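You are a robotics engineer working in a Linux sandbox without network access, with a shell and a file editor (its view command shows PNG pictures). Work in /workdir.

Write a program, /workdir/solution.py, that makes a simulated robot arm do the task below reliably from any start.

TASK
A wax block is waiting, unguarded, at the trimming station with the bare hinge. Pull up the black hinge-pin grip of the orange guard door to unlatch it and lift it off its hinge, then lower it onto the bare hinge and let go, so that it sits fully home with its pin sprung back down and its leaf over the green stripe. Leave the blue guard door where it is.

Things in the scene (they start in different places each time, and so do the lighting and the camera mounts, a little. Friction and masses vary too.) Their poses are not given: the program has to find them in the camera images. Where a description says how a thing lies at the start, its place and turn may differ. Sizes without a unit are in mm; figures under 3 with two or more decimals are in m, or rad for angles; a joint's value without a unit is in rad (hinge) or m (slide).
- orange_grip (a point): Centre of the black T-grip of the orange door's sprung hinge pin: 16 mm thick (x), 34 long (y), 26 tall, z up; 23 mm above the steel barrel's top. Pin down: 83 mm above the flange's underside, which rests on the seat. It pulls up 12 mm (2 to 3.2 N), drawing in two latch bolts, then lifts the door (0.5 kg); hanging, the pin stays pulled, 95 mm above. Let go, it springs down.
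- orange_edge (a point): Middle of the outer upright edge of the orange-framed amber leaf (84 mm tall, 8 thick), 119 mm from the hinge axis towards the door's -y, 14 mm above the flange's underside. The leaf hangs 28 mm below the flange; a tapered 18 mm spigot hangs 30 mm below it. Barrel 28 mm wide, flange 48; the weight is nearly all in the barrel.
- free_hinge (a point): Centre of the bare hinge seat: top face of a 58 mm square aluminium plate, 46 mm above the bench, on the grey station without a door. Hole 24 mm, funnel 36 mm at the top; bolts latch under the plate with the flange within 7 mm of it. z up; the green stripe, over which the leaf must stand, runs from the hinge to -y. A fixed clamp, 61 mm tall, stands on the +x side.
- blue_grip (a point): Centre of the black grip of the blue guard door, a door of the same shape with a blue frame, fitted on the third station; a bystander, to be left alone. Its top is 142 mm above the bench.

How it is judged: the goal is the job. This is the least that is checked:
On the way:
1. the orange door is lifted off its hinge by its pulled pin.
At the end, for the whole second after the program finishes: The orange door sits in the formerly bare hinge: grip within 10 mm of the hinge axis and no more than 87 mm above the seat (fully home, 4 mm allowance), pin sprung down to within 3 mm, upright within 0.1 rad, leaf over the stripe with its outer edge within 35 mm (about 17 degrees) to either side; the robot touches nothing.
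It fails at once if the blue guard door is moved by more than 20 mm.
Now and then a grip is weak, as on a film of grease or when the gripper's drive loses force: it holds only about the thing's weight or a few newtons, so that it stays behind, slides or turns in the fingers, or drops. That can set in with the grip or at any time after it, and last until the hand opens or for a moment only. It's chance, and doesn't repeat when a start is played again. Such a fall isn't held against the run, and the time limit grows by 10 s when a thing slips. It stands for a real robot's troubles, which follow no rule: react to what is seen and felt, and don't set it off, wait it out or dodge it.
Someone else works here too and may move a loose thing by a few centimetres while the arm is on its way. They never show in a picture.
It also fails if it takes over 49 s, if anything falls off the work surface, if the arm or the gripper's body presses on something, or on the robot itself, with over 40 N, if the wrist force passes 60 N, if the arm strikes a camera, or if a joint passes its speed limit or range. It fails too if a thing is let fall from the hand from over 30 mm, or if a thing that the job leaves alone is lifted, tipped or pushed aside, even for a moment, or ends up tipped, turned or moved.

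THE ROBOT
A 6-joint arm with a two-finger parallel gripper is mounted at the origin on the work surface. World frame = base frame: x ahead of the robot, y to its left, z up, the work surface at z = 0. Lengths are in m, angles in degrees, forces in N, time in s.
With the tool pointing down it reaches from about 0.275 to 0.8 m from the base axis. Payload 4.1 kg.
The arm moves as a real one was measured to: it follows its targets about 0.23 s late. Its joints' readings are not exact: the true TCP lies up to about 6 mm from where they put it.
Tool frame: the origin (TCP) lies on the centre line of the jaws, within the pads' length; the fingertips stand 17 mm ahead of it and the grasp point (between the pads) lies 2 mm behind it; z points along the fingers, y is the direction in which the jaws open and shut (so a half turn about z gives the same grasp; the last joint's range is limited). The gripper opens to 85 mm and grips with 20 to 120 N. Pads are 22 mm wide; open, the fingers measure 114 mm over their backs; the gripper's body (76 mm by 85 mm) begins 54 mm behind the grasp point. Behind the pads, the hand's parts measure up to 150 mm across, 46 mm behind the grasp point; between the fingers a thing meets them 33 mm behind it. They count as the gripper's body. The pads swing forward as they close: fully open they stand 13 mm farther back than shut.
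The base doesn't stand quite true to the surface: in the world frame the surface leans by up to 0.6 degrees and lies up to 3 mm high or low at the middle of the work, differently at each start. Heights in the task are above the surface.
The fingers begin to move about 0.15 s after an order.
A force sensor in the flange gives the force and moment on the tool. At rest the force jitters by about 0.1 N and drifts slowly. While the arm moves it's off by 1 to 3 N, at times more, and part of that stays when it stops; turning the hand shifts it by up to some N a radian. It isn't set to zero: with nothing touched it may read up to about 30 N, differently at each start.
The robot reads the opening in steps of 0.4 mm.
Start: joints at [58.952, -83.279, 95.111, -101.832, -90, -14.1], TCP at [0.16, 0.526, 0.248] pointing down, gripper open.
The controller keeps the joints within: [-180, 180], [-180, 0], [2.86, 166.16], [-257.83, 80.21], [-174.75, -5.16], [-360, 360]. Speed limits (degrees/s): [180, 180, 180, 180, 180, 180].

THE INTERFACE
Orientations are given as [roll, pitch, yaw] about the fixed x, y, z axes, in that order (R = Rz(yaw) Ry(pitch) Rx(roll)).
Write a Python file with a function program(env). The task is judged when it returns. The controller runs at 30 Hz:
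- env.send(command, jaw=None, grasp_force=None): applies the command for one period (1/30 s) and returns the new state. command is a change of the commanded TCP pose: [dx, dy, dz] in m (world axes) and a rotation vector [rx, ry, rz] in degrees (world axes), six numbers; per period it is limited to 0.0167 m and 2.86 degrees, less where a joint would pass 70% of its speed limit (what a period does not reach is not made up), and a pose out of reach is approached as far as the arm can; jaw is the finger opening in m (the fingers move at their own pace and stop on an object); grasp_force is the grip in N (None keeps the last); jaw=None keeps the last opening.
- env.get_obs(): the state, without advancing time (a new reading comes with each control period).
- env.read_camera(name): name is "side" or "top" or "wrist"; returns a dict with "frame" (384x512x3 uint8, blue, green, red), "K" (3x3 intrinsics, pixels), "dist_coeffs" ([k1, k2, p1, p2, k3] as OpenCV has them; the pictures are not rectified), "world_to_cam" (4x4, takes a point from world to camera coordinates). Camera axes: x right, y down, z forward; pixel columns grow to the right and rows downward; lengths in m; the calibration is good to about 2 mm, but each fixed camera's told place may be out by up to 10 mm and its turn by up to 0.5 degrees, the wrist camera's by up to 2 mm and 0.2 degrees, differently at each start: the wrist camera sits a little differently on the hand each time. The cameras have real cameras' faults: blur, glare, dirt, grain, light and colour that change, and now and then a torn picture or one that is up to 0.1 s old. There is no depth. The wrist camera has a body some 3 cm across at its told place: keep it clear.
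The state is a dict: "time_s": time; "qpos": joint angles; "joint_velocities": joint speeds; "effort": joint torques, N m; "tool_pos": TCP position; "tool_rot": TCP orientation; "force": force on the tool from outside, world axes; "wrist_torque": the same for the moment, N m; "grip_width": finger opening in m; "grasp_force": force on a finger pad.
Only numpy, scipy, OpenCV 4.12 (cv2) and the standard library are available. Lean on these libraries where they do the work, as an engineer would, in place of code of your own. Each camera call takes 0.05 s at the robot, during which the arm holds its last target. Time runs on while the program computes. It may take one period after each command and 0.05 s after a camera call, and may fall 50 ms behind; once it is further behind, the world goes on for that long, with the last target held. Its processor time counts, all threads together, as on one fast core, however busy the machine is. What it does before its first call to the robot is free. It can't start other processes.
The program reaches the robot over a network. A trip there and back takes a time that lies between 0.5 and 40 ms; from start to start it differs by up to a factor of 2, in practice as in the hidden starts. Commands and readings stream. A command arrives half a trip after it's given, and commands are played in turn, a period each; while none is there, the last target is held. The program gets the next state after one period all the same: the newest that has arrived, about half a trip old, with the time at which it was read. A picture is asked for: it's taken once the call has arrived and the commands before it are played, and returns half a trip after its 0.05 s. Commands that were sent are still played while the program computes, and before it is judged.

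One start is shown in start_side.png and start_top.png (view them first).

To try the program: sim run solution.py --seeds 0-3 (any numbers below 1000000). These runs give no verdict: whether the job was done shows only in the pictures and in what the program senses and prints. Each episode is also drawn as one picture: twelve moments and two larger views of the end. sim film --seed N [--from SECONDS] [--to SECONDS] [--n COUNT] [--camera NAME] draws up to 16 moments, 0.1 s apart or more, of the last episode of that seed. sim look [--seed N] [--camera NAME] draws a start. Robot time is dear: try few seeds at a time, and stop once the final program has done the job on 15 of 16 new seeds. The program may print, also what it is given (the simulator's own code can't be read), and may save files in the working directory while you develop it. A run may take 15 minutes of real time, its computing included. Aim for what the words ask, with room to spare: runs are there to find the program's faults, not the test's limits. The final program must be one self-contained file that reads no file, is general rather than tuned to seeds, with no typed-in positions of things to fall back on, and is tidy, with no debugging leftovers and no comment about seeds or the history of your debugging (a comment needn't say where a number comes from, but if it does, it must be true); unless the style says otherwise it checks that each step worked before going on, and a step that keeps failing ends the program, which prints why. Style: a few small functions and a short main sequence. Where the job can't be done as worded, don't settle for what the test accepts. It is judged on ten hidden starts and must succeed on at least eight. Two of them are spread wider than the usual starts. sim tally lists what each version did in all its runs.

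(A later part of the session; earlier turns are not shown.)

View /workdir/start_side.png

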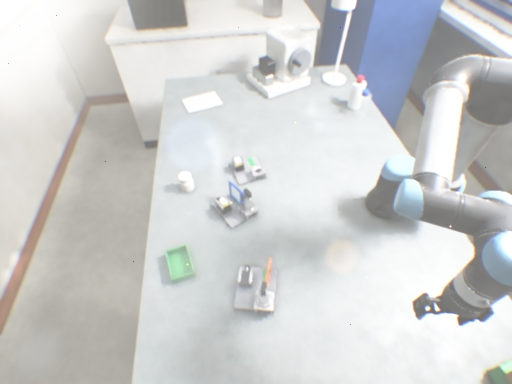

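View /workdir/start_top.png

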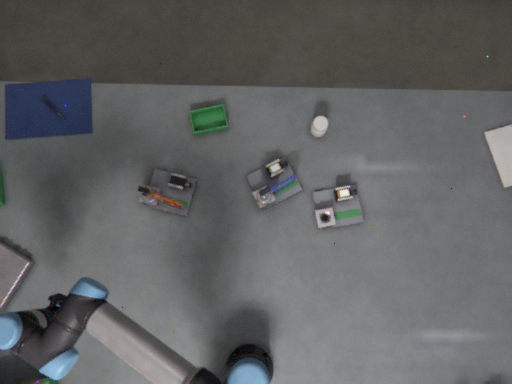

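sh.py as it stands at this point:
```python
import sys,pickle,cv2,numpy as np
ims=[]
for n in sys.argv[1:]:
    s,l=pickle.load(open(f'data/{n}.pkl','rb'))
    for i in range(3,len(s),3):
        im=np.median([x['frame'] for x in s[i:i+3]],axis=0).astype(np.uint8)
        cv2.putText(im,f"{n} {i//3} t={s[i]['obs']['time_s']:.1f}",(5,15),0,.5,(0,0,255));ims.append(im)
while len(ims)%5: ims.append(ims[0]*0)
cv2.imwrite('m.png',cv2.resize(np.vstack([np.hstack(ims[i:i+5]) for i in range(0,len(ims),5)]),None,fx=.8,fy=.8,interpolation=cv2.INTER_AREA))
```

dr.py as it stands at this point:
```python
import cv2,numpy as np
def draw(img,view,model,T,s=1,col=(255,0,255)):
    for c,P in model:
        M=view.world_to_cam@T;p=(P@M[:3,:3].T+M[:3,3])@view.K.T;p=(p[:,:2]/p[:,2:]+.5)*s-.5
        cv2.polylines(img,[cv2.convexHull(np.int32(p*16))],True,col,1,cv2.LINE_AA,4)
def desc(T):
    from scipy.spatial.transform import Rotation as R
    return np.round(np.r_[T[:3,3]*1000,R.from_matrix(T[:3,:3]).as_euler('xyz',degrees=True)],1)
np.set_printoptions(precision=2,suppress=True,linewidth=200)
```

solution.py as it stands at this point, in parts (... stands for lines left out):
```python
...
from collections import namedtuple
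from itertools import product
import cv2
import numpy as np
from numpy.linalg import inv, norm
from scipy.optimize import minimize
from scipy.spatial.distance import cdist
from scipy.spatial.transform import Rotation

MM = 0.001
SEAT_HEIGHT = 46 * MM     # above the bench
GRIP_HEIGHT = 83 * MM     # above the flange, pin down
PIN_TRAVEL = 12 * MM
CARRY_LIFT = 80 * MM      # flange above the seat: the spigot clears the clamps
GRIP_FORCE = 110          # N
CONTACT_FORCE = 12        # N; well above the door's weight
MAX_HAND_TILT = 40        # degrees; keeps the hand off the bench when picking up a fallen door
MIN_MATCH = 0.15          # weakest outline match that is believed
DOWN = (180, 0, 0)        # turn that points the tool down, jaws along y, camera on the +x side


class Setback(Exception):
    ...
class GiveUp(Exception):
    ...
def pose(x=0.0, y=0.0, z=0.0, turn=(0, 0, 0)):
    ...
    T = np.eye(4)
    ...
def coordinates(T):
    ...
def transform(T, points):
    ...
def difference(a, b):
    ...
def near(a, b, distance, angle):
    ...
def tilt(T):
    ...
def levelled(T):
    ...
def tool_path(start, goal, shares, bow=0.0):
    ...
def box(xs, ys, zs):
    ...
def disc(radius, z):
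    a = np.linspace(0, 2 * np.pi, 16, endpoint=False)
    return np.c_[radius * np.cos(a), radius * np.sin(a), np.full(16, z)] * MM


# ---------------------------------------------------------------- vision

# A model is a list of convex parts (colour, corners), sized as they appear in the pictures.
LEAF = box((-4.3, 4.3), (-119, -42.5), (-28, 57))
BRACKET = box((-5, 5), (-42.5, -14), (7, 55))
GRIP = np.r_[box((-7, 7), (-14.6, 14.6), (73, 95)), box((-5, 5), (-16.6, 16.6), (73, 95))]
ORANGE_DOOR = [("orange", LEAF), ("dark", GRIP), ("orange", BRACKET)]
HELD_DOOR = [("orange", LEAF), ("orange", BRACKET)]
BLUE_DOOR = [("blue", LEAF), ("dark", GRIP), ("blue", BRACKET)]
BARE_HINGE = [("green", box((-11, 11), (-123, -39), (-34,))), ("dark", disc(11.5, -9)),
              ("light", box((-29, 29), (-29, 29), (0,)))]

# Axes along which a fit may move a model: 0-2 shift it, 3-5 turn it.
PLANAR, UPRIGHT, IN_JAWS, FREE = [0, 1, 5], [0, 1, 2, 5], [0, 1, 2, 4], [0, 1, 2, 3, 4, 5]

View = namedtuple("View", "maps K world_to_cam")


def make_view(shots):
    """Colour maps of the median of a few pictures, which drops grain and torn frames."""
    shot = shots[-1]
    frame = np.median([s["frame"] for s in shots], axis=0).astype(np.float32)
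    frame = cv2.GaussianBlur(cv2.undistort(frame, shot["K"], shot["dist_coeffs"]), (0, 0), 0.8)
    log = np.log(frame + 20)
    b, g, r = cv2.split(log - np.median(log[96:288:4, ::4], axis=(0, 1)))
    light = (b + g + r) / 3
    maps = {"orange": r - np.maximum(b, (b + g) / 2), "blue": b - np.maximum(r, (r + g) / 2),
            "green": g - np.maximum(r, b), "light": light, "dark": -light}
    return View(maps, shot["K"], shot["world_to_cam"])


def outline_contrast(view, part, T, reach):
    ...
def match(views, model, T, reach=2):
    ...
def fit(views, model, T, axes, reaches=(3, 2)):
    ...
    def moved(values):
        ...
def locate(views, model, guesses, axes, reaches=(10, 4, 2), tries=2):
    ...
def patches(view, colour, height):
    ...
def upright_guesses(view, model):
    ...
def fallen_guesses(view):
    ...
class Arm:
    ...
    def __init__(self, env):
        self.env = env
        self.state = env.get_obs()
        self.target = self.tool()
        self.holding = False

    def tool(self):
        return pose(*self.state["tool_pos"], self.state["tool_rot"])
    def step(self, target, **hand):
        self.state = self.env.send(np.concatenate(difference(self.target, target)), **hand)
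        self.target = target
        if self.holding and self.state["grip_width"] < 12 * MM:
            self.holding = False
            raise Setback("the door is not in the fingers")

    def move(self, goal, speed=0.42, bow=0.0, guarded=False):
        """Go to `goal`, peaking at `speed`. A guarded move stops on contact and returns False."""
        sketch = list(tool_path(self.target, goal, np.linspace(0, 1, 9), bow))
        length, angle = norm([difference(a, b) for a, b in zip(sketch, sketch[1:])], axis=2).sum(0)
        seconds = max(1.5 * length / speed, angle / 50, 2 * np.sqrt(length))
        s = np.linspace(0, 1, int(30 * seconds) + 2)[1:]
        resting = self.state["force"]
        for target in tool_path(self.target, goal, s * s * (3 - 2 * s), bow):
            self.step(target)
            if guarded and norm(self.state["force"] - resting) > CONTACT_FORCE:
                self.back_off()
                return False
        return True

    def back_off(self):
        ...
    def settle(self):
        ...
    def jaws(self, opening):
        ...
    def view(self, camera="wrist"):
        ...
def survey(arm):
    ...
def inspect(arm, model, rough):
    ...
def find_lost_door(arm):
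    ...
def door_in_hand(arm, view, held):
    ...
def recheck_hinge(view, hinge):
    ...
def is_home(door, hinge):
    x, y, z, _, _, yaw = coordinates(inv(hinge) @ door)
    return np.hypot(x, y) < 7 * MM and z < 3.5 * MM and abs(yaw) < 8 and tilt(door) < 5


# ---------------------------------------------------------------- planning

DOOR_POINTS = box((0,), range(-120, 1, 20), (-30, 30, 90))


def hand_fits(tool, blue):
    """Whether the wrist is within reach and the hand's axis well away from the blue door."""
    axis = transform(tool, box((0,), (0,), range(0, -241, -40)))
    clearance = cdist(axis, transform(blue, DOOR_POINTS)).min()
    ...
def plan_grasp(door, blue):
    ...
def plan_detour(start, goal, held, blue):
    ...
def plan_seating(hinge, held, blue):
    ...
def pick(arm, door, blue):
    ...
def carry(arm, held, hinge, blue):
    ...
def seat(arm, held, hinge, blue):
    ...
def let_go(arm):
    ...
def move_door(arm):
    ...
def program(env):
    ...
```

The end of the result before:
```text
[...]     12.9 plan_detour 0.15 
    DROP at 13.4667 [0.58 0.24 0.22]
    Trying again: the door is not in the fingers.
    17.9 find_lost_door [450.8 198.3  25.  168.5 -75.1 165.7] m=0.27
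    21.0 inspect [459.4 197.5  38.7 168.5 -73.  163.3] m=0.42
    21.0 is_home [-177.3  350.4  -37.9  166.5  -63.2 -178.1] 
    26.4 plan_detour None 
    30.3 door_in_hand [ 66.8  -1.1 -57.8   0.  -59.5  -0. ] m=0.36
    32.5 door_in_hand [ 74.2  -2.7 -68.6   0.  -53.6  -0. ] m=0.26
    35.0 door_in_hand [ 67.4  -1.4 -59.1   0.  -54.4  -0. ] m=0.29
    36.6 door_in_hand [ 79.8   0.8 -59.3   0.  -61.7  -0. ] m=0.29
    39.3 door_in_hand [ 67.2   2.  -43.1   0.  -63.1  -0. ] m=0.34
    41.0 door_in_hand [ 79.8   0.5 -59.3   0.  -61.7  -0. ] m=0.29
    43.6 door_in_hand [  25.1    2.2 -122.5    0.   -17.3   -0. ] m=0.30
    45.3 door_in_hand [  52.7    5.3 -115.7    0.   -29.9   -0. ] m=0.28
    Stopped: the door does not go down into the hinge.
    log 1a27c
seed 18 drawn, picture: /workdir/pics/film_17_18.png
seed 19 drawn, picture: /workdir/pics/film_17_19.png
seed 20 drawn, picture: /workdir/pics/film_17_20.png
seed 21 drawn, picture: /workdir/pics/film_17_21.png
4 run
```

```bash
cd /workdir; python3 sh.py f9c77 bd6c5 1a27c
```

View /workdir/m.png

View /workdir/pics/film_17_21.png

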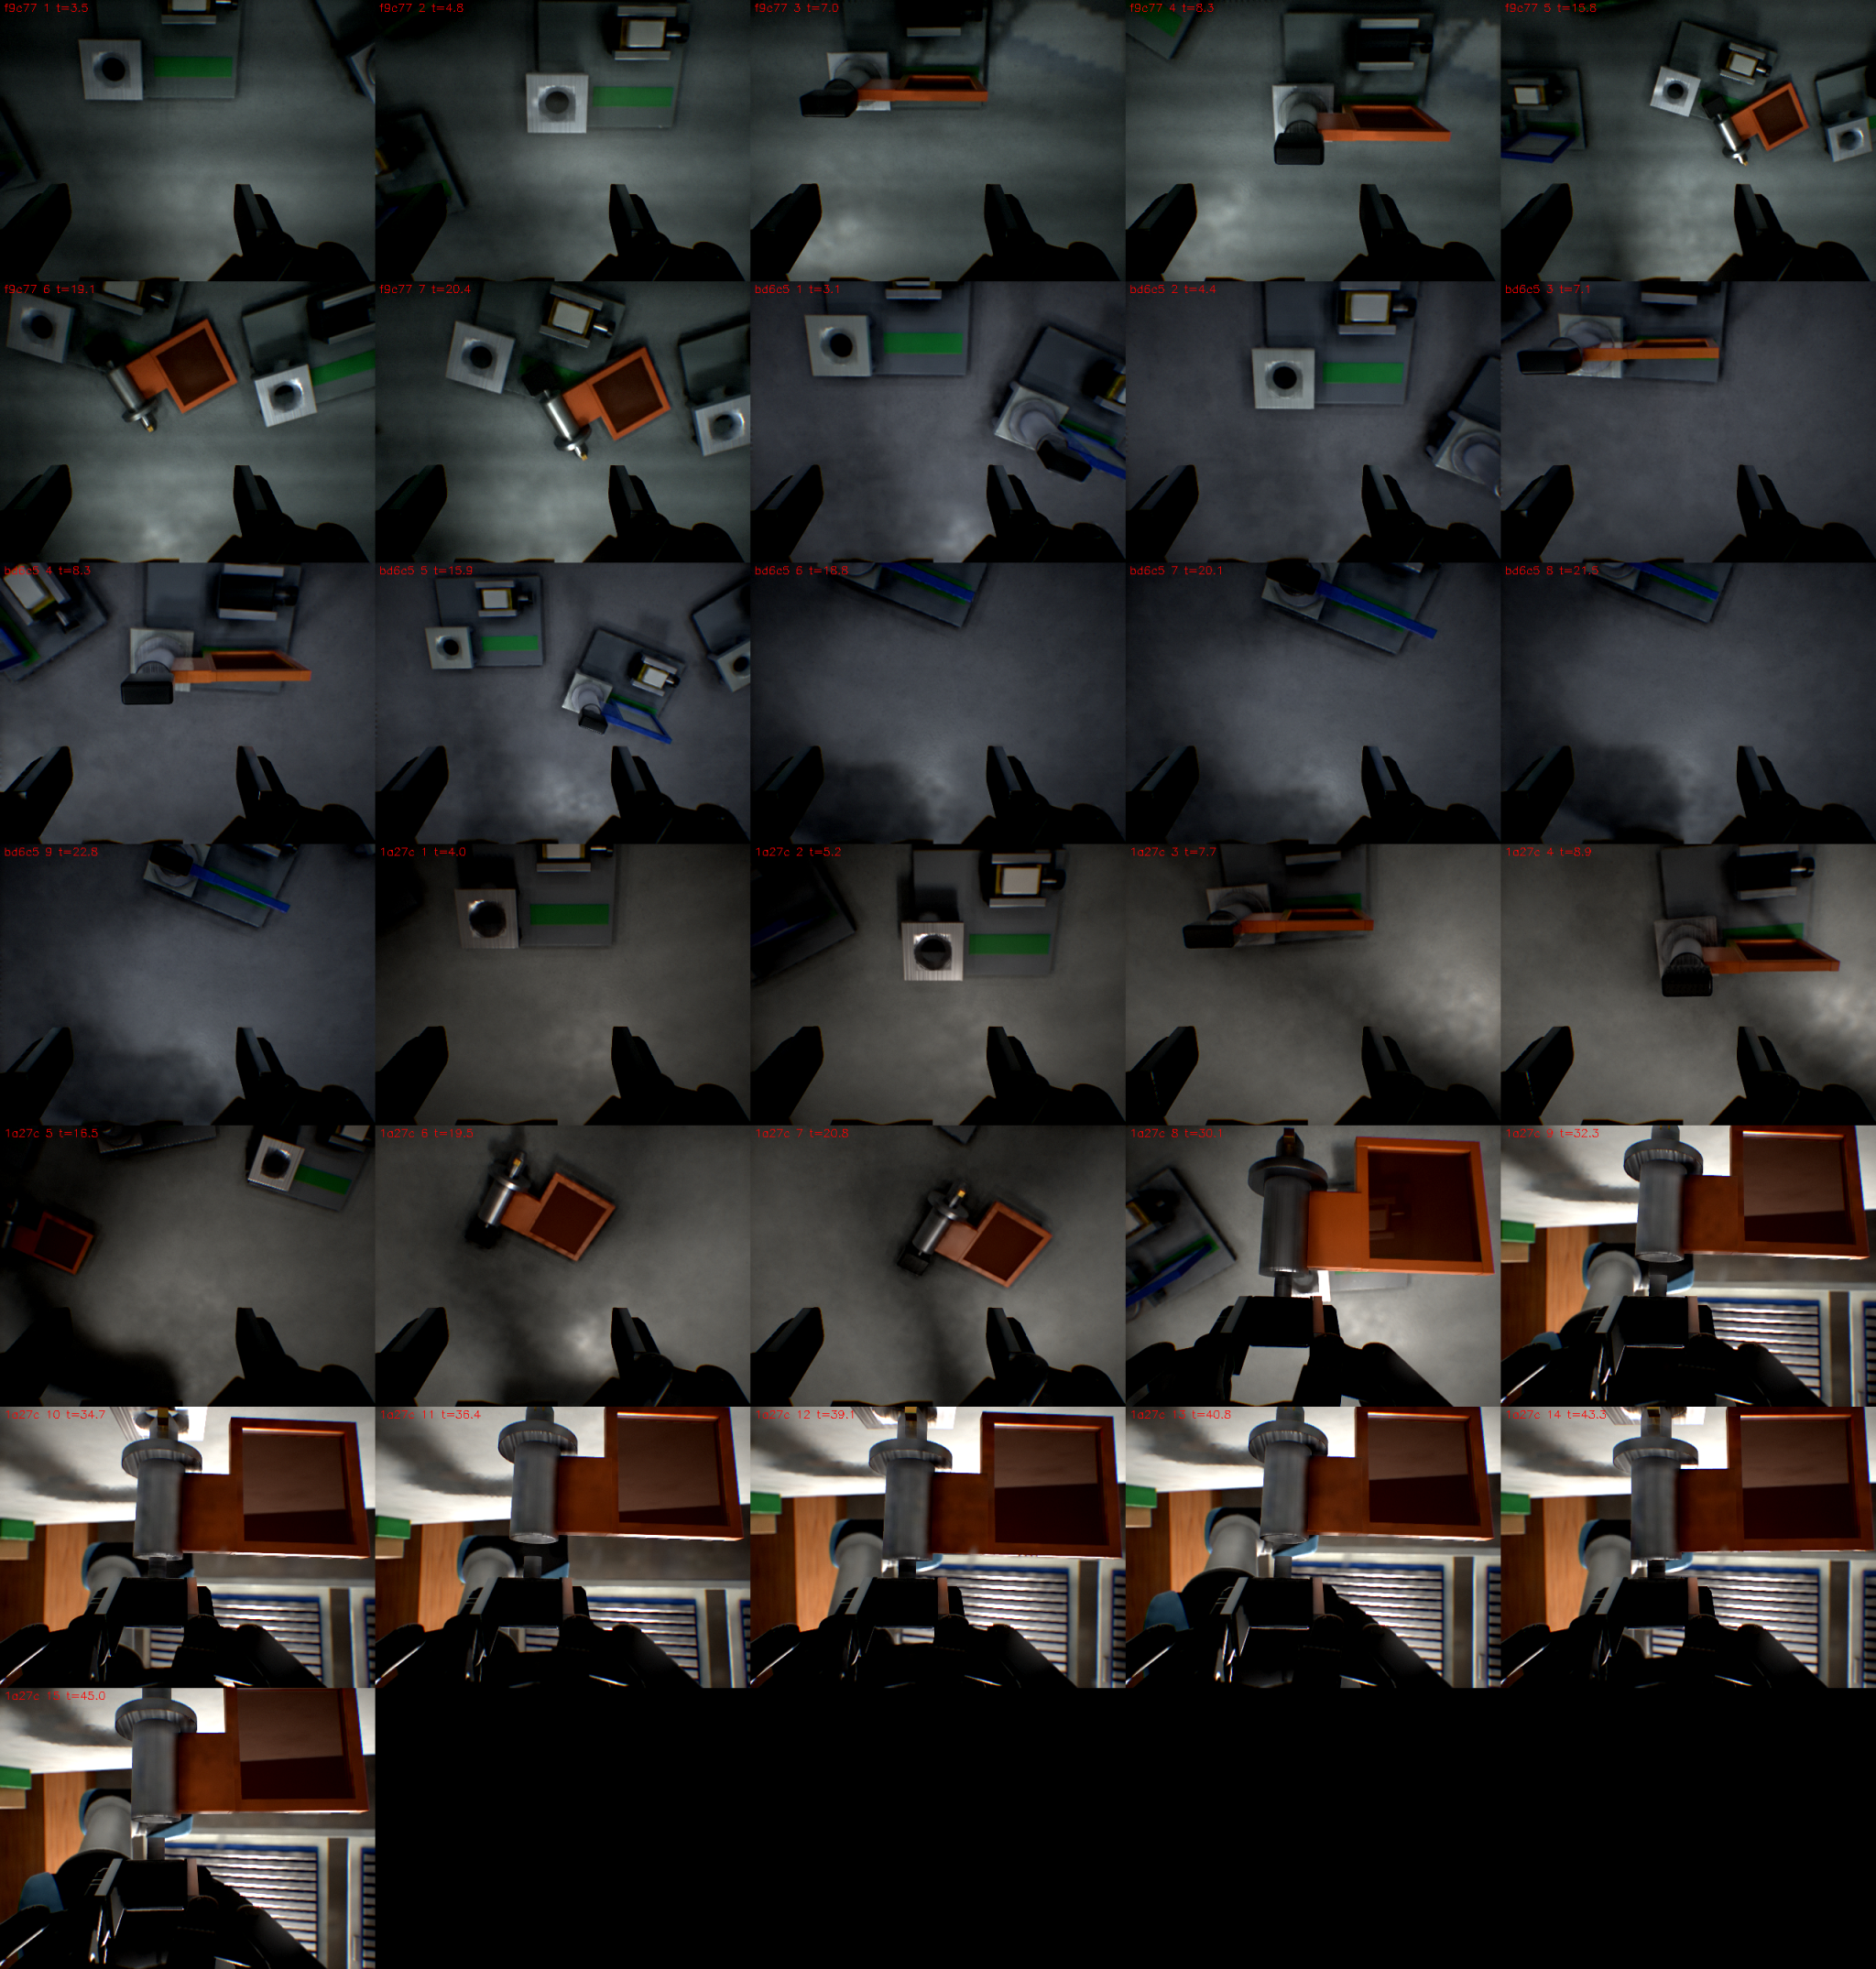

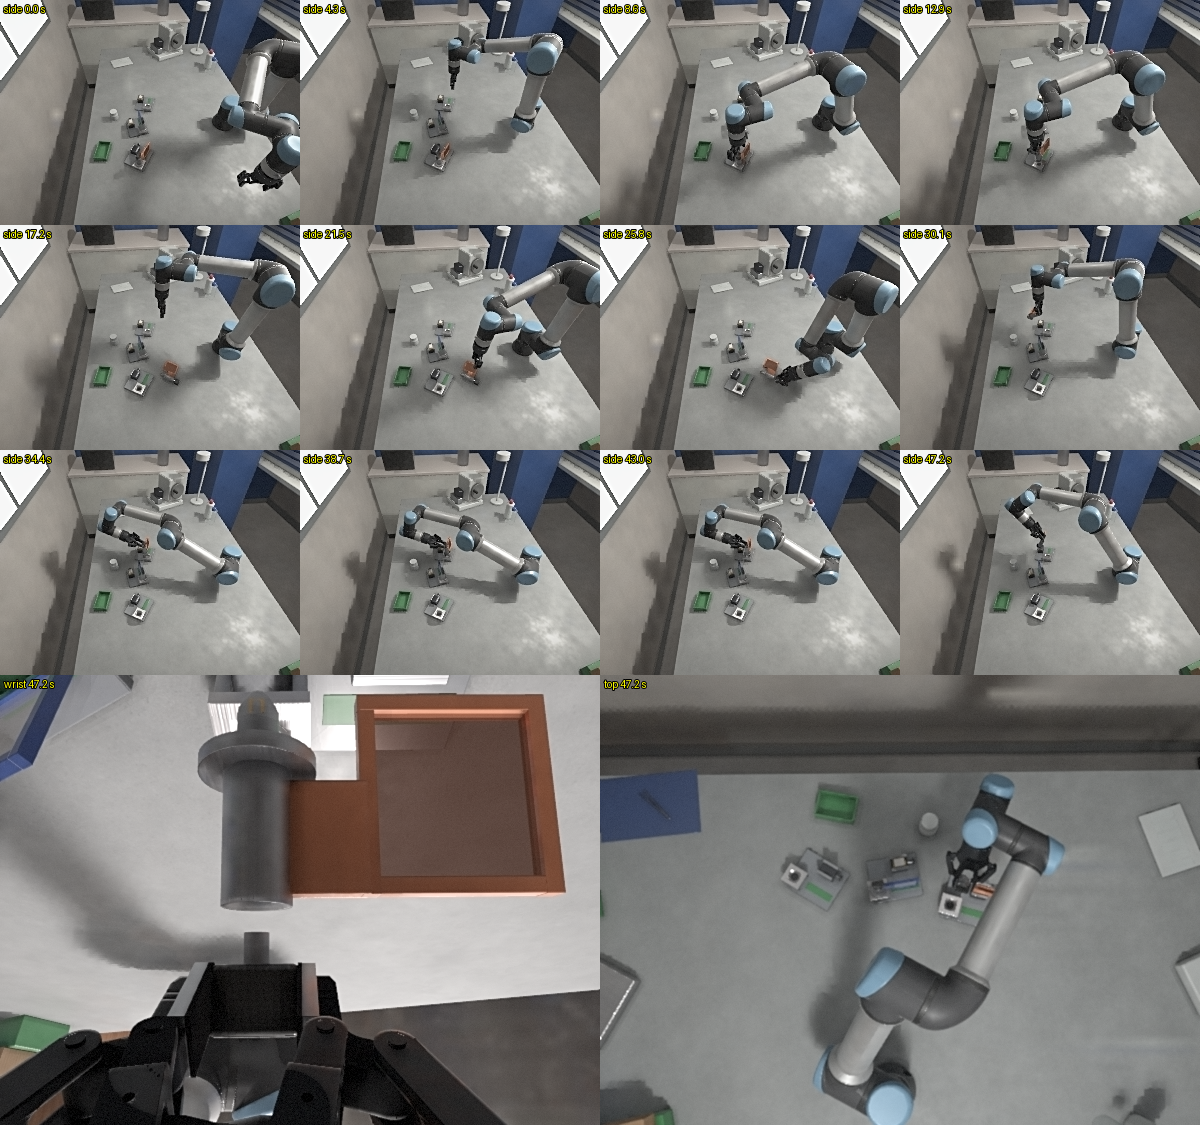

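```bash
cd /workdir; python3 - <<'E'
import pickle,numpy as np
np.set_printoptions(precision=1,suppress=True,linewidth=200)
for n,rs in [('f9c77',[(12.6,13.9,3),(24,29,4)]),('1a27c',[(33.6,34.8,1)]),('b692d',[(26.3,28.2,2)])]:
    s,l=pickle.load(open(f'data/{n}.pkl','rb'));print(n)
    for a,b,k in rs:
        for o in [o for o in l if a<o['time_s']<b][::k]: print('%.2f'%o['time_s'],o['tool_pos']*1000,o['force'],'%.1f %.0f'%(o['grip_width']*1000,o['grasp_force']))
# clamp extent
import solution as S
r=pickle.load(open('data/e2.pkl','rb'));H=S.pose(.5877,-.2518,.052,(0,0,-19));c=r[12]
for U,V in [(1148,1075),(1311,1120),(1240,1300),(1085,1240),(1135,1315),(1155,1048)]:
    T=np.linalg.inv(c['world_to_cam']@H);d=T[:3,:3]@np.linalg.inv(c['K'])@[120+(U-756)/2.7,(V-675)/2.7,1];print((T[:3,3]+d*(.015-T[2,3])/d[2])*1000)
E
```

```text
f9c77
12.63 [ 563.1 -213.4  221.8] [-1.8 -8.8  0.6] 32.4 111
12.73 [ 570.3 -190.5  222.7] [-2.6 -9.5  1.2] 32.4 111
12.83 [ 579.3 -161.5  223.3] [-0.8 -9.   1.4] 32.4 111
12.93 [ 589.5 -128.5  223.8] [-0.5 -8.8  2. ] 32.8 71
13.03 [600.2 -94.1 224.7] [-2.4 -8.1  6. ] 37.9 0
13.13 [610.2 -60.4 225.3] [-1.1 -7.5  5.2] 37.9 0
13.23 [618.9 -30.  225.7] [-1.3 -7.1  8.2] 37.9 0
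13.33 [625.6  -5.7 225.9] [-1.2 -6.9  5.4] 37.5 0
13.43 [629.8  10.4 226.1] [-1.6 -7.2  6.7] 23.3 0
13.53 [631.9  18.7 226.2] [-1.4 -8.3  6.3] 8.3 0
13.63 [632.9  22.5 226.2] [-2.  -8.7  6.2] 0.0 0
13.73 [633.3  24.2 226.2] [-1.9 -8.6  6.4] 4.7 0
13.83 [633.5  24.9 226.2] [-1.8 -8.7  6.6] 19.4 0
24.02 [608.7 -34.4 220.1] [-4.2 -8.2  8.1] 60.0 0
24.15 [608.9 -34.3 212. ] [-3.5 -8.9  8. ] 60.0 0
24.28 [609.2 -34.3 192. ] [-4.2 -8.2  7.9] 60.0 0
24.42 [609.5 -34.3 163.4] [-3.5 -8.5  8. ] 60.0 0
24.55 [609.4 -34.3 133.5] [-4.1 -7.7  6.1] 60.0 0
24.68 [609.  -34.2 110.8] [-3.  -7.5  6.2] 60.0 0
24.82 [608.7 -34.2 100. ] [-4.1 -8.1  7.2] 60.0 0
24.95 [608.7 -34.2  96.1] [-4.5 -8.3  8.3] 60.0 0
25.08 [608.7 -34.2  94.8] [-4.6 -7.8  8.2] 60.0 0
25.22 [608.6 -34.2  94.4] [-4.2 -8.   8. ] 60.0 0
25.35 [608.7 -34.2  93.4] [-4.5 -8.2  8.3] 60.0 0
25.48 [608.7 -34.2  89.6] [-4.7 -7.9  7.9] 60.0 0
25.62 [608.7 -34.2  82.6] [-4.2 -8.2  7.9] 60.0 0
25.75 [608.7 -34.2  73.6] [-3.7 -9.4  8.5] 60.0 0
25.88 [608.7 -34.2  64.3] [-4.5 -8.   7.8] 60.0 0
26.02 [608.7 -34.2  56.5] [-4.3 -8.3  8. ] 60.0 0
26.15 [608.7 -34.3  52.2] [-5.6 -7.5 20.9] 60.0 0
26.28 [609.  -34.5  51.8] [-9.8 -6.  31.8] 60.0 0
26.42 [609.5 -34.8  51.6] [-5.4 -8.3 32.7] 60.0 0
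26.55 [609.5 -34.8  51.6] [-6.  -8.1 34.1] 60.0 0
26.68 [609.5 -34.7  51.6] [-6.  -7.6 34.4] 60.0 0
26.82 [609.5 -34.8  51.6] [-6.  -8.  34.3] 60.0 0
26.95 [609.5 -34.8  51.5] [-6.2 -7.8 34.6] 60.0 0
27.08 [609.5 -34.8  51.6] [-6.1 -7.8 34.7] 60.0 0
27.22 [609.9 -35.1  52.3] [ -6.3 -12.1  34.9] 50.6 0
27.35 [608.9 -34.3  50. ] [-4.2 -8.3 17.9] 31.2 68
27.48 [608.8 -34.4  49.9] [-4.8 -8.1 16.9] 29.2 108
27.62 [608.8 -34.4  50. ] [-5.  -8.6 15.1] 29.2 108
27.75 [608.6 -34.3  51.5] [-4.4 -8.7  4.5] 29.2 109
27.88 [608.8 -34.2  55.3] [-4.4 -8.4  5.4] 29.2 109
28.02 [608.7 -34.2  52.3] [-4.9 -9.2  5.8] 30.0 90
28.15 [606.9 -33.4  51.1] [-49.2   6.9  40.1] 48.6 0
1a27c
33.61 [ 561.8 -194.8  165. ] [-5.1  1.  25.8] 31.2 111
33.64 [ 561.5 -194.7  164.5] [-3.2  0.6 37. ] 31.2 112
33.67 [ 561.3 -194.6  164.1] [-1.5  0.3 48.4] 31.2 112
33.71 [ 561.2 -194.5  164.1] [-1.7  0.6 49.5] 31.2 113
33.74 [ 561.3 -194.6  164.3] [-2.5  0.8 39.7] 31.2 112
33.77 [ 561.7 -194.8  164.6] [-3.4  1.6 29.9] 31.2 112
33.81 [ 562.1 -195.   164.9] [-4.2  2.2 21.5] 31.2 111
33.84 [ 562.4 -195.2  165.1] [-4.8  2.2 15.6] 31.2 111
33.88 [ 562.7 -195.4  165.3] [-5.2  2.4 10.3] 31.2 111
33.91 [ 562.9 -195.5  165.4] [-6.6  2.2  4.7] 31.2 110
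33.94 [ 563.  -195.7  165.5] [-7.6  2.2  1.4] 31.2 110
33.98 [ 563.  -195.8  165.5] [-8.3  2.4 -1.4] 31.2 110
34.01 [ 563.1 -195.8  165.6] [-8.4  2.1 -2.3] 31.2 110
34.04 [ 563.1 -195.9  165.8] [-8.3  2.6 -2.3] 31.2 110
34.08 [ 563.1 -195.9  166. ] [-8.3  2.7 -2.1] 31.2 110
34.11 [ 563.1 -195.9  166.1] [-8.3  2.4 -2. ] 31.2 110
34.14 [ 563.1 -195.9  166.3] [-8.2  2.3 -2.2] 31.2 110
34.17 [ 563.1 -195.9  166.4] [-8.   2.4 -2.1] 31.2 110
34.21 [ 563.1 -195.9  166.5] [-7.9  2.1 -2.3] 31.2 110
34.24 [ 563.1 -195.9  166.6] [-8.2  1.8 -2.1] 31.2 110
34.27 [ 563.1 -195.9  166.6] [-8.3  1.7 -2.2] 31.2 110
34.31 [ 563.1 -195.9  166.7] [-8.3  1.8 -2.3] 31.2 110
34.34 [ 563.1 -195.9  166.7] [-8.2  1.9 -2.5] 31.2 110
34.38 [ 563.1 -196.   166.7] [-8.2  1.9 -2.3] 31.2 110
34.41 [ 563.1 -195.9  166.7] [-8.3  1.9 -2.4] 31.2 110
34.44 [ 563.1 -195.9  166.8] [-8.1  1.8 -2.5] 31.2 110
34.48 [ 563.1 -196.   166.8] [-8.   1.9 -2.4] 31.2 110
34.51 [ 563.1 -196.   166.8] [-8.   1.9 -2.5] 31.2 110
34.54 [ 563.1 -196.   166.8] [-8.1  1.9 -2.3] 31.2 110
34.58 [ 563.1 -195.9  166.8] [-8.1  1.9 -2.3] 31.2 110
34.61 [ 563.1 -195.9  166.8] [-8.2  2.  -2.4] 31.2 110
34.64 [ 563.1 -195.9  166.8] [-8.3  2.1 -2.3] 31.2 110
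34.67 [ 563.1 -196.   166.8] [-8.   2.  -2.3] 31.2 110
b692d
26.32 [602.9 233.2 212.5] [ 1.8 -3.6 -3.4] 32.4 111
26.39 [602.9 233.2 205.6] [ 2.1 -4.5 -4.3] 32.4 111
26.46 [602.7 233.1 200. ] [ 2.4 -3.6 -5.7] 32.4 111
26.52 [602.7 233.1 196.3] [ 1.2 -4.  -4.8] 32.4 111
26.59 [602.7 233.1 193.8] [ 1.3 -3.5 -5. ] 32.4 111
26.66 [602.7 233.1 191.7] [ 1.1 -4.2 -4.7] 32.4 111
26.73 [602.7 233.1 189.8] [ 1.6 -3.7 -4.2] 32.4 111
26.79 [602.7 233.1 187.8] [ 2.2 -3.9 -4.1] 32.4 111
26.86 [602.7 233.1 185.7] [ 1.7 -2.9 -4.1] 32.4 111
26.93 [602.7 233.1 183.3] [ 2.1 -3.4 -4.1] 32.4 111
26.99 [602.7 233.1 180.7] [ 2.3 -3.4 -4.4] 32.4 111
27.06 [602.6 233.1 177.9] [ 1.6 -3.9 -4.4] 32.4 111
27.12 [602.7 233.1 175. ] [ 2.4 -3.7 -4.8] 32.4 111
27.19 [602.7 233.1 171.9] [ 2.  -4.6 -5. ] 32.4 111
27.26 [602.7 233.1 168.8] [ 1.8 -3.8 -4.8] 32.4 111
27.32 [602.7 233.1 165.6] [ 2.  -3.8 -4.3] 32.4 111
27.39 [602.7 233.1 162.5] [ 2.3 -3.5 -4.7] 32.4 111
27.46 [602.7 233.1 159.4] [ 2.4 -3.4 -4.5] 32.4 111
27.52 [602.7 233.1 156.5] [ 2.6 -4.4 -4.7] 32.4 111
27.59 [602.7 233.1 153.8] [ 2.3 -3.8 -4.8] 32.4 111
27.66 [602.6 233.1 151.3] [ 2.  -3.7 -4.9] 32.4 111
27.73 [602.6 233.1 149.1] [ 2.4 -4.2 -2. ] 32.4 111
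27.79 [602.7 233.1 147.4] [ 1.7 -4.2 -2.2] 32.4 111
27.86 [602.7 233.1 146. ] [ 1.8 -3.8 -1.9] 32.4 111
27.93 [602.7 233.1 145. ] [ 1.8 -3.7 -2.4] 32.4 111
27.99 [602.7 233.1 144.4] [ 2.  -3.8 -2.5] 32.4 111
[ 43.5 -49.7  15. ]
[ 85.3 -47.4  15. ]
[ 86.4 -99.1  15. ]
[ 42.7 -96.   15. ]
[  61.9 -112.1   15. ]
[ 42.8 -42.8  15. ]
```

```bash
cd /workdir; ls -la --time-style=full-iso *.py; wc -l solution.py; grep -n "^def \|^class \|^    def " solution.py; sim tally
```

```text
-rw-r--r-- 1 agent agent 21592 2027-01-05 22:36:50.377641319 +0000 dev.py
-rw-r--r-- 1 agent agent   494 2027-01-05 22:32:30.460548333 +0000 dr.py
-rw-r--r-- 1 agent agent   456 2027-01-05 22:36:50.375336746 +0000 drop.py
-rw-r--r-- 1 agent agent   587 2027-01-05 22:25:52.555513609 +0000 ex1.py
-rw-r--r-- 1 agent agent  1220 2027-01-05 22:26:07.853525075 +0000 ex2.py
-rw-r--r-- 1 agent agent  4119 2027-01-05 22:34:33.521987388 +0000 mot.py
-rw-r--r-- 1 agent agent  1879 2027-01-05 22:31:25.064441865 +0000 o.py
-rw-r--r-- 1 agent agent   508 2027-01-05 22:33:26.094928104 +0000 sh.py
-rw-r--r-- 1 agent agent 19723 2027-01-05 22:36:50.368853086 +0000 solution.py
-rw-r--r-- 1 agent agent  1066 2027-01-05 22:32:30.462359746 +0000 t1.py
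-rw-r--r-- 1 agent agent  1972 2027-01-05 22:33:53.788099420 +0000 t2.py
-rw-r--r-- 1 agent agent  6016 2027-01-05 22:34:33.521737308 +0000 vis.py
-rw-r--r-- 1 agent agent  1398 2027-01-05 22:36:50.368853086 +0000 wrap.py
476 solution.py
29:class Setback(Exception):
33:class GiveUp(Exception):
39:def pose(x=0.0, y=0.0, z=0.0, turn=(0, 0, 0)):
47:def coordinates(T):
51:def transform(T, points):
55:def difference(a, b):
61:def near(a, b, distance, angle):
66:def tilt(T):
70:def levelled(T):
74:def tool_path(start, goal, shares, bow=0.0):
82:def box(xs, ys, zs):
86:def disc(radius, z):
109:def make_view(shots):
122:def outline_contrast(view, part, T, reach):
140:def match(views, model, T, reach=2):
146:def fit(views, model, T, axes, reaches=(3, 2)):
148:    def moved(values):
162:def locate(views, model, guesses, axes, reaches=(10, 4, 2), tries=2):
170:def patches(view, colour, height):
185:def upright_guesses(view, model):
194:def fallen_guesses(view):
202:class Arm:
205:    def __init__(self, env):
211:    def tool(self):
214:    def step(self, target, **hand):
221:    def move(self, goal, speed=0.42, bow=0.0, guarded=False):
235:    def back_off(self):
240:    def settle(self):
248:    def jaws(self, opening):
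255:    def view(self, camera="wrist"):
262:def survey(arm):
273:def inspect(arm, model, rough):
291:def find_lost_door(arm):
304:def door_in_hand(arm, view, held):
319:def recheck_hinge(view, hinge):
330:def is_home(door, hinge):
340:def hand_fits(tool, blue):
347:def plan_grasp(door, blue):
362:def plan_detour(start, goal, held, blue):
373:def plan_seating(hinge, held, blue):
386:def pick(arm, door, blue):
410:def carry(arm, held, hinge, blue):
424:def seat(arm, held, hinge, blue):
442:def let_go(arm):
451:def move_door(arm):
471:def program(env):
version 1, ex1.py: 1 runs, on seeds 0; peak wrist force 0 N, highest fall 0 mm, largest shift of a thing to be left alone 0 mm
version 2, ex2.py: 1 runs, on seeds 0; peak wrist force 2 N, highest fall 0 mm, largest shift of a thing to be left alone 0 mm
version 3, dev.py: 3 runs, on seeds 1-3; peak wrist force 8 N, highest fall 0 mm, largest shift of a thing to be left alone 0 mm
version 4, dev.py: 8 runs, on seeds 10-17; peak wrist force 7 N, highest fall 0 mm, largest shift of a thing to be left alone 0 mm
version 5, dev.py: 4 runs, on seeds 18-21; peak wrist force 46 N, highest fall 85 mm, largest shift of a thing to be left alone 0 mm
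The program as it stands hasn't run.
```

```bash
cd /workdir; python3 - <<'E'
s=open('solution.py').read()
def rep(a,b,new):
    global s
    i=s.index(a);j=s.index(b,i) if b else len(s);s=s[:i]+new+s[j:]
rep('CONTACT_FORCE','DOWN =','''CONTACT_FORCE = 10        # N; more than the door's weight and the sensor's wander
JAM_FORCE = 25            # N; a pull this hard means the door is stuck
MAX_HAND_TILT = 45        # degrees; keeps the hand off the bench when picking up a fallen door
''')
rep('    log = np.log(frame','    light =','''    bench = np.median(frame[96:288:4, ::4], axis=(0, 1)) + 1
    b, g, r = cv2.split(np.log(frame * (bench.mean() / bench) + 20))
''')
rep('HELD_DOOR =','BLUE_DOOR','''HELD_DOOR = [("orange", transform(HANGING, part)) for part in (LEAF, BRACKET)]   # about the grip
''')
s=s.replace('''# A model is a list''','''HANGING = pose(z=-GRIP_HEIGHT - PIN_TRAVEL)   # a hanging door's frame, seen from its grip

# A model is a list''')
s=s.replace('box((-29, 29), (-29, 29), (0,))','box((-29.4, 29.4), (-29.4, 29.4), (0,))').replace('[0, 1, 2, 4], [0, 1, 2, 3','[1, 2, 4], [0, 1, 2, 3')
rep('def match(','def fit(','''def match(views, model, T, reach=2):
    return sum(outline_contrast(view, part, T, reach)
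               for view, part in product(views, model)) / (len(views) * len(model))


''')
rep('def locate(','def patches','''def locate(views, model, guesses, axes, reaches=(10, 4, 2), tries=2, least=0.13):
    """The best pose fitted from the most promising guesses, or None if nothing matches."""
    def belief(T, reach=2):
        parts = [match(views, [part], T, reach) for part in model]
        return (np.mean(parts) + min(parts[:2])) / 2   # the first two parts must both show

    guesses = sorted(guesses, key=lambda T: -belief(T, reaches[0]))
    fits = [fit(views, model, T, axes, reaches) for T in guesses[:tries]]
    return max((T for T in fits if belief(T) > least), key=belief, default=None)


''')
rep('def fallen_guesses','# ------','''def fallen_guesses(view):
    height = 25 * MM
    centres = {tuple(xy.round(2)) for xy, _ in patches(view, "orange", height)}
    return [pose(*xy, height, (0, lean, yaw)) @ pose(y=66 * MM, z=-14 * MM)
            for xy, lean, yaw in product(centres, (-100, -60, 60, 100), range(0, 360, 15))]


''')
s=s.replace('["grip_width"] < 12 * MM','["grip_width"] < 22 * MM')
rep('    def move(','    def back_off','''    def move(self, goal, speed=0.42, bow=0.0, limit=None):
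        """Go to `goal`, peaking at `speed`. Stops and returns False if the force passes `limit`."""
        sketch = list(tool_path(self.target, goal, np.linspace(0, 1, 9), bow))
        length, angle = norm([difference(a, b) for a, b in zip(sketch, sketch[1:])], axis=2).sum(0)
        seconds = max(1.5 * length / speed, angle / 50, 2 * np.sqrt(length))
        s = np.linspace(0, 1, int(30 * seconds) + 2)[1:]
        if limit:
            s = np.append(s, np.ones(7))   # keep watching while the arm catches up
        resting = self.state["force"]
        for target in tool_path(self.target, goal, s * s * (3 - 2 * s), bow):
            self.step(target)
            self.push = self.state["force"] - resting
            if limit and norm(self.push) > limit:
                self.back_off()
                return False
        return True

''')
s=s.replace('''        self.holding = False

    def tool''','''        self.holding = False
        self.push = np.zeros(3)   # change of the outside force over the last move

    def tool''')
rep('def inspect','def recheck_hinge','''def close_views(arm, stand):
    """Two wrist views of whatever stands at the level pose `stand`, far enough apart for depth."""
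    views = []
    for offset in ((-0.045, -0.08, 0.165), (-0.015, 0.0, 0.15)):
        arm.move(stand @ pose(*offset, DOWN))
        views.append(arm.view())
    return views


def inspect(arm, model, rough, axes):
    """Exact pose of a roughly known thing. It counts as upright unless it is clearly not."""
    if tilt(rough) < 25:
        stand = pose(*rough[:2, 3], max(rough[2, 3], SEAT_HEIGHT), (0, 0, coordinates(rough)[5]))
    else:
        stand = pose(*transform(rough, BRACKET.mean(0))[:2] + (0.01, 0.04), SEAT_HEIGHT + 0.01)
    for step_back in (0.0, 0.05):
        views = close_views(arm, stand @ pose(step_back / 2, 0, step_back))
        guesses = [T for T in upright_guesses(views[0], model) if near(T, rough, 0.08, 30)]
        found = locate(views, model, guesses + [rough], axes)
        if found is not None:
            upright = fit(views, model, levelled(found), UPRIGHT, (6, 3, 2))
            leaning = match(views, model, found) > 1.15 * match(views, model, upright)
            return found if leaning else upright
    raise GiveUp(f"the wrist camera does not find the {model[0][0]} part it expects")


def find_lost_door(arm, picked_at):
    """Rough pose of the door, standing or fallen, between the hand and where it was picked."""
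    here = arm.tool()[:2, 3]
    for share in (0.3, 1.0, 0.0):
        x, y = here + share * (picked_at[:2, 3] - here)
        arm.move(pose(x, y, 0.34, DOWN))
        view = arm.view()
        guesses = upright_guesses(view, ORANGE_DOOR) + fallen_guesses(view)
        found = locate([view], ORANGE_DOOR, guesses, FREE, (8, 4, 2), tries=6, least=0.2)
        if found is not None:
            return found
    raise GiveUp("the door is nowhere to be seen")


def door_in_hand(arm, view, held):
    """The door's pose in the tool frame, which was `held` but may have slid or swung."""
    grip = arm.tool() @ held @ inv(HANGING)
    seen = fit([view], HELD_DOOR, grip, IN_JAWS, (6, 3, 2))
    slips = [grip @ pose(turn=(0, swing, 0)) @ pose(z=slide * MM)
             for swing, slide in product(range(-60, 61, 6), (-20, -10, 0, 10))]
    slipped = locate([view], HELD_DOOR, slips, IN_JAWS, (6, 3, 2),
                     least=match([view], HELD_DOOR, seen) + 0.03)
    if slipped is not None:
        seen = slipped
    if match([view], HELD_DOOR, seen) < 0.1:
        arm.jaws(0.0)   # fingers that have just lost the door will now show it
        raise GiveUp("the door in the fingers cannot be made out")
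    return inv(arm.tool()) @ seen @ HANGING


''')
s=s.replace('z < 3.5 * MM and abs(yaw)','z < 4 * MM and abs(yaw)')
rep('DOOR_POINTS =',None,'''Stations = namedtuple("Stations", "source hinge blue")

DOOR_POINTS = box((0,), range(-120, 1, 20), (-30, 30, 90))
HAND_POINTS = np.vstack([
    box((-11, 11), (-36, -26, 26, 36), (13, -5)),                     # fingertips
    box((-15, 15), (-50, 50), (-25,)),                                # finger backs
    box((-18, 18), (-70, -45, 45, 70), (-48, -70)),                   # knuckles
    box((-38, 38), (-35, -12, 12, 35), range(-56, -240, -20)),        # body and wrist
    box((65, 100), (-5, 35), (-105, -145))])                          # camera
STATION_BOXES = [box((-29, 29), (-29, 29), (-46, 0)),                 # seat
                 box((42, 87), (-112, -43), (-46, 15)),               # clamp
                 box((-35, 92), (-128, 25), (-46, -34))]              # base plate
DOOR_BOXES = [box((-35, 35), (-35, 35), (0, 110)),                    # barrel and grip, with margin
              box((-25, 25), (-140, 0), (-46, 66))]                   # leaf, with margin


def hand_fits(tool, stations):
    """Whether the wrist is within reach and the hand clear of the stations and the blue door."""
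    obstacles = [*product(stations, STATION_BOXES), *product([stations.blue], DOOR_BOXES)]
    for T, corners in obstacles:
        points = transform(inv(T) @ tool, HAND_POINTS)
        if ((points > corners[0] - MM) & (points < corners[-1] + MM)).all(axis=1).any():
            return False
    wrist = tool @ pose(z=-0.24)
    return 0.26 < norm(wrist[:2, 3]) < 0.84


def plan_grasp(door, stations):
    """Tool pose with the jaws on the grip's two ends; a fallen door is taken at a slant."""
    straight = door @ pose(z=GRIP_HEIGHT, turn=DOWN)
    if tilt(door) < 10:
        return straight
    face_up = door @ pose(z=GRIP_HEIGHT, turn=(0, 0, 0 if door[2, 0] > 0 else 180))
    slanted = [face_up @ pose(14 * MM, 0, 3 * MM, (180, slant, 0)) for slant in range(35, 76, 5)]
    for tool in [straight] + slanted:
        if tilt(tool @ pose(turn=DOWN)) < MAX_HAND_TILT and hand_fits(tool, stations):
            return tool
    raise GiveUp("the door has fallen where the hand cannot get at its grip")


def plan_detour(start, goal, held, blue):
    """The least bow that takes the carried door round the blue one, or None if none does."""
    obstacle = transform(blue, DOOR_POINTS)[:, :2]
    for bow in np.arange(0, 0.3, 0.03):
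        path = list(tool_path(start, goal, np.linspace(0, 1, 25), bow))
        gaps = [cdist(transform(T @ held, DOOR_POINTS)[:, :2], obstacle).min() for T in path]
        wanted = np.clip(0.85 * min(gaps[0], gaps[-1]), 0.045, 0.08)
        if min(gaps) > wanted and all(norm(T[:2, 3]) > 0.31 for T in path):
            return bow
    return None


def plan_landing(held, stations):
    """Tool pose that lands the door: home, or swung open if a slanted hand needs the room."""
    upright_hand = tilt(pose(turn=DOWN) @ held) < 15
    for swing in (0, -25, -50, -75):
        tool = stations.hinge @ pose(turn=(0, 0, swing)) @ inv(held)
        if upright_hand or hand_fits(tool, stations):
            return tool
    raise GiveUp("there is no room to seat the door as it is held")


# ---------------------------------------------------------------- steps

def pick(arm, door, stations):
    """Take the grip, pull the pin and lift the door. Returns its pose in the tool frame."""
    grasp = plan_grasp(door, stations)
    lifted = grasp.copy()
    lifted[2, 3] = max(door[2, 3], SEAT_HEIGHT) + CARRY_LIFT + PIN_TRAVEL + GRIP_HEIGHT
    arm.step(arm.target, jaw=OPENING)
    if tilt(door) > 10:
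        arm.move(lifted)
    arm.move(pose(z=40 * MM) @ grasp)
    arm.settle()
    arm.move(grasp, speed=0.06, limit=CONTACT_FORCE)
    if not near(arm.target, grasp, 6 * MM, 1):
        raise Setback("the hand met something on its way to the grip")
    grasp = arm.target
    arm.jaws(0.0)
    if not 26 * MM < arm.state["grip_width"] < 38 * MM:
        raise Setback("the fingers did not close on the grip")
    arm.holding = True
    if not arm.move(pose(z=20 * MM) @ grasp, speed=0.06, limit=JAM_FORCE):
        arm.move(grasp, speed=0.04)
        raise Setback("the door does not come free")
    arm.move(lifted)
    return inv(grasp) @ door @ pose(z=-PIN_TRAVEL)


def carry(arm, held, stations):
    """Bring the door over the hinge with the hand upright, round the blue door or above it."""
    start, goal = (levelled(T @ pose(turn=DOWN)) @ pose(turn=DOWN)
                   for T in (arm.target, pose(z=CARRY_LIFT) @ plan_landing(held, stations)))
    bow = plan_detour(start, goal, held, stations.blue)
    if bow is None:
        arm.move(pose(z=0.08) @ start)
        arm.move(pose(z=0.08) @ goal)
        arm.move(goal)
    else:
        arm.move(start)
        arm.move(goal, bow=bow)


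def seat(arm, held, stations):
    """Line the spigot up by sight and lower the door onto the seat. Returns the new scene."""
    nudge = np.zeros(2)
    for _ in range(4):
        view = arm.view()
        stations = stations._replace(hinge=recheck_hinge(view, stations.hinge))
        held = door_in_hand(arm, view, held)
        landing = pose(*nudge) @ plan_landing(held, stations)
        if near(arm.target, landing, np.inf, 10):
            arm.move(pose(z=40 * MM) @ landing)
            arm.move(pose(z=-PIN_TRAVEL / 2) @ landing, speed=0.04, limit=CONTACT_FORCE)
            resting = door_in_hand(arm, arm.view(), held)
            door = arm.tool() @ resting
            if door[2, 3] < stations.hinge[2, 3] + 6 * MM:
                return door, stations
            if norm(arm.push[:2]) > 2:   # the funnel pushes the spigot towards the hole
                nudge += 4 * MM * arm.push[:2] / norm(arm.push[:2])
        arm.move(pose(z=55 * MM) @ landing)
    raise GiveUp("the door does not go down into the hinge")


def let_go(arm):
    """Open the fingers and rise clear of the doors."""
    arm.holding = False
    arm.jaws(OPENING)
    arm.move(pose(z=max(0.2 - arm.target[2, 3], 0.03)) @ arm.target)
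    arm.step(arm.target, jaw=85 * MM)


def find_stations(arm):
    """The three stations. The wrist camera's fix on the hinge corrects the fixed camera's error."""
    door, rough_hinge, blue = survey(arm)
    hinge = inspect(arm, BARE_HINGE, rough_hinge, UPRIGHT)
    error = pose(*np.clip(hinge[:2, 3] - rough_hinge[:2, 3], -0.02, 0.02))
    return Stations(inspect(arm, ORANGE_DOOR, error @ door, UPRIGHT), hinge, error @ blue)


def move_door(arm):
    stations = find_stations(arm)
    door = stations.source
    for _ in range(4):
        try:
            held = pick(arm, door, stations)
            carry(arm, held, stations)
            door, stations = seat(arm, held, stations)
            let_go(arm)
        except Setback as setback:
            print(f"Trying again: {setback}.")
            let_go(arm)
            door = find_lost_door(arm, door)
        door = inspect(arm, ORANGE_DOOR, door, FREE)
        if is_home(door, stations.hinge):
            return
    raise GiveUp("the door is not home after four tries")


def program(env):
    try:
        move_door(Arm(env))
        print("The orange door is home on the bare hinge.")
    except GiveUp as reason:
        print(f"Stopped: {reason}.")
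''')
s=s.replace('GRIP_FORCE = 110 ','OPENING = 52 * MM         # of the fingers round the 34 mm grip\nGRIP_FORCE = 110 ')
open('solution.py','w').write(s)
E
cat > t3.py <<'E'
from solution import *; from dr import *; import pickle,time
def load(n):
    s,l=pickle.load(open(f'data/{n}.pkl','rb'));return [make_view(s[i:i+3]) for i in range(0,len(s),3)],[pose(*x['obs']['tool_pos'],x['obs']['tool_rot']) for x in s[2::3]]
class A:
    def __init__(s,V): s.V=iter(V)
    def move(s,*a,**k): pass
    def view(s,*a): return next(s.V)
    def tool(s): return s.T
h0=inv(pose(z=.095,turn=DOWN))
for n in 'bb867 0c220 7a6db 11d03 8b515 26884 2d6fe 5b8ff b692d f9c77 bd6c5 1a27c c120a 53a50'.split():
    V,T=load(n);a=A(V);st=find_stations(a);g=pose(z=.175,turn=DOWN)
    print(n,desc(st.hinge),desc(st.source),plan_detour(st.source@g,st.hinge@g,h0,st.blue),end=' ')
    if len(V)==8 or n in('b692d','c120a','53a50'):
        print(desc(inv(st.hinge)@inspect(A(V[-2:]),ORANGE_DOOR,st.hinge,FREE)),end='')
    if len(V)==8: a.T=T[5];print(desc(inv(h0)@door_in_hand(a,V[5],h0)),end='')
    print()
    if n in('f9c77','1a27c','bd6c5'):
      try:
        a.T=T[5];d=find_lost_door(a,st.source);d=inspect(a,ORANGE_DOOR,d,FREE);print(desc(d));G=plan_grasp(d,st);print(desc(G));h=inv(G)@d@pose(z=-.012);print(desc(pose(turn=DOWN)@h))
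        for k in range(8,len(V)): a.T=T[k];print(desc(inv(h)@door_in_hand(a,V[k],h)))
      except GiveUp as e: print(e)
E
python3 t3.py
```

```text
bb867 [ 460.9 -271.2   49.     0.     0.   -14. ] [503.1 -71.8  49.6   0.    0.  -16.5] 0.0 [-0.8  1.9 -0.5  0.   0.   0.5][-1.1  1.5 -1.7 -0.   0.7  0. ]
0c220 [460.7 388.6  45.2   0.    0.  -18.6] [ 581.2 -309.1   47.3    0.     0.   -10.7] 0.18 [ 0.2 -0.7 -0.   0.   0.   0.4][ 0.  -0.1 -0.2  0.  -0.   0. ]
7a6db [ 620.3 -232.8   54.5    0.     0.   -12.6] [475.1 -70.9  51.3   0.    0.  -13.2] 0.0 [ 0.1  0.8 -0.5  0.   0.  -0.2][-0.3  1.  -1.2  0.   0.2  0. ]
11d03 [ 550.5 -312.4   49.8    0.     0.    -9.6] [541.1 -55.6  50.5   0.    0.  -18.9] 0.0 [-0.5  0.6 -0.6  0.   0.   0. ][-1.6 -0.1 -2.6 -0.   1.  -0. ]
8b515 [623.4  56.4  49.4   0.    0.   14.5] [ 442.2 -171.7   49.3    0.     0.    25.8] 0.0 [-0.3  0.2  1.6  0.   0.   0.3][-0.7  0.5 -1.4  0.   0.5 -0. ]
26884 [527.4 237.4  50.3   0.    0.  -18.1] [ 509.  -238.1   46.6    0.     0.   -27.5] 0.09 [-0.3  1.6  0.4  0.   0.   0.8][-0.9  2.6 -1.4  0.   0.5  0. ]
2d6fe [ 608.  -107.2   53.1    0.     0.    -6. ] [443.   79.   52.2   0.    0.   45.7] 0.0 [-0.8  0.6  0.5  0.   0.   0.5][-1.5  0.9 -1.5 -0.   0.9 -0. ]
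5b8ff [583.2 352.8  55.7   0.    0.   -5.1] [ 582.7 -259.1   50.7    0.     0.    17.8] 0.0 [-0.  -0.1 -0.5  0.   0.   0.3][-0.9  0.4 -1.8  0.   0.6 -0. ]
b692d [602.8 233.5  54.7   0.    0.  -16.4] [ 461.2 -285.3   52.2    0.     0.    10.8] 0.15 [ 0.9 -0.7 -1.5  0.   0.  -0.2]
f9c77 [633.5  25.5  50.6   0.    0.  -17.5] [ 555.8 -238.1   48.4    0.     0.    18.1] 0.0 
Traceback (most recent call last):
  File "/workdir/t3.py", line 14, in <module>
    print(desc(inv(st.hinge)@inspect(A(V[-2:]),ORANGE_DOOR,st.hinge,FREE)),end='')
                             ~~~~~~~^^^^^^^^^^^^^^^^^^^^^^^^^^^^^^^^^^^^^
  File "/workdir/solution.py", line 299, in inspect
    views = close_views(arm, stand @ pose(step_back / 2, 0, step_back))
  File "/workdir/solution.py", line 288, in close_views
    views.append(arm.view())
                 ~~~~~~~~^^
  File "/workdir/t3.py", line 7, in view
    def view(s,*a): return next(s.V)
                           ~~~~^^^^^
StopIteration
```

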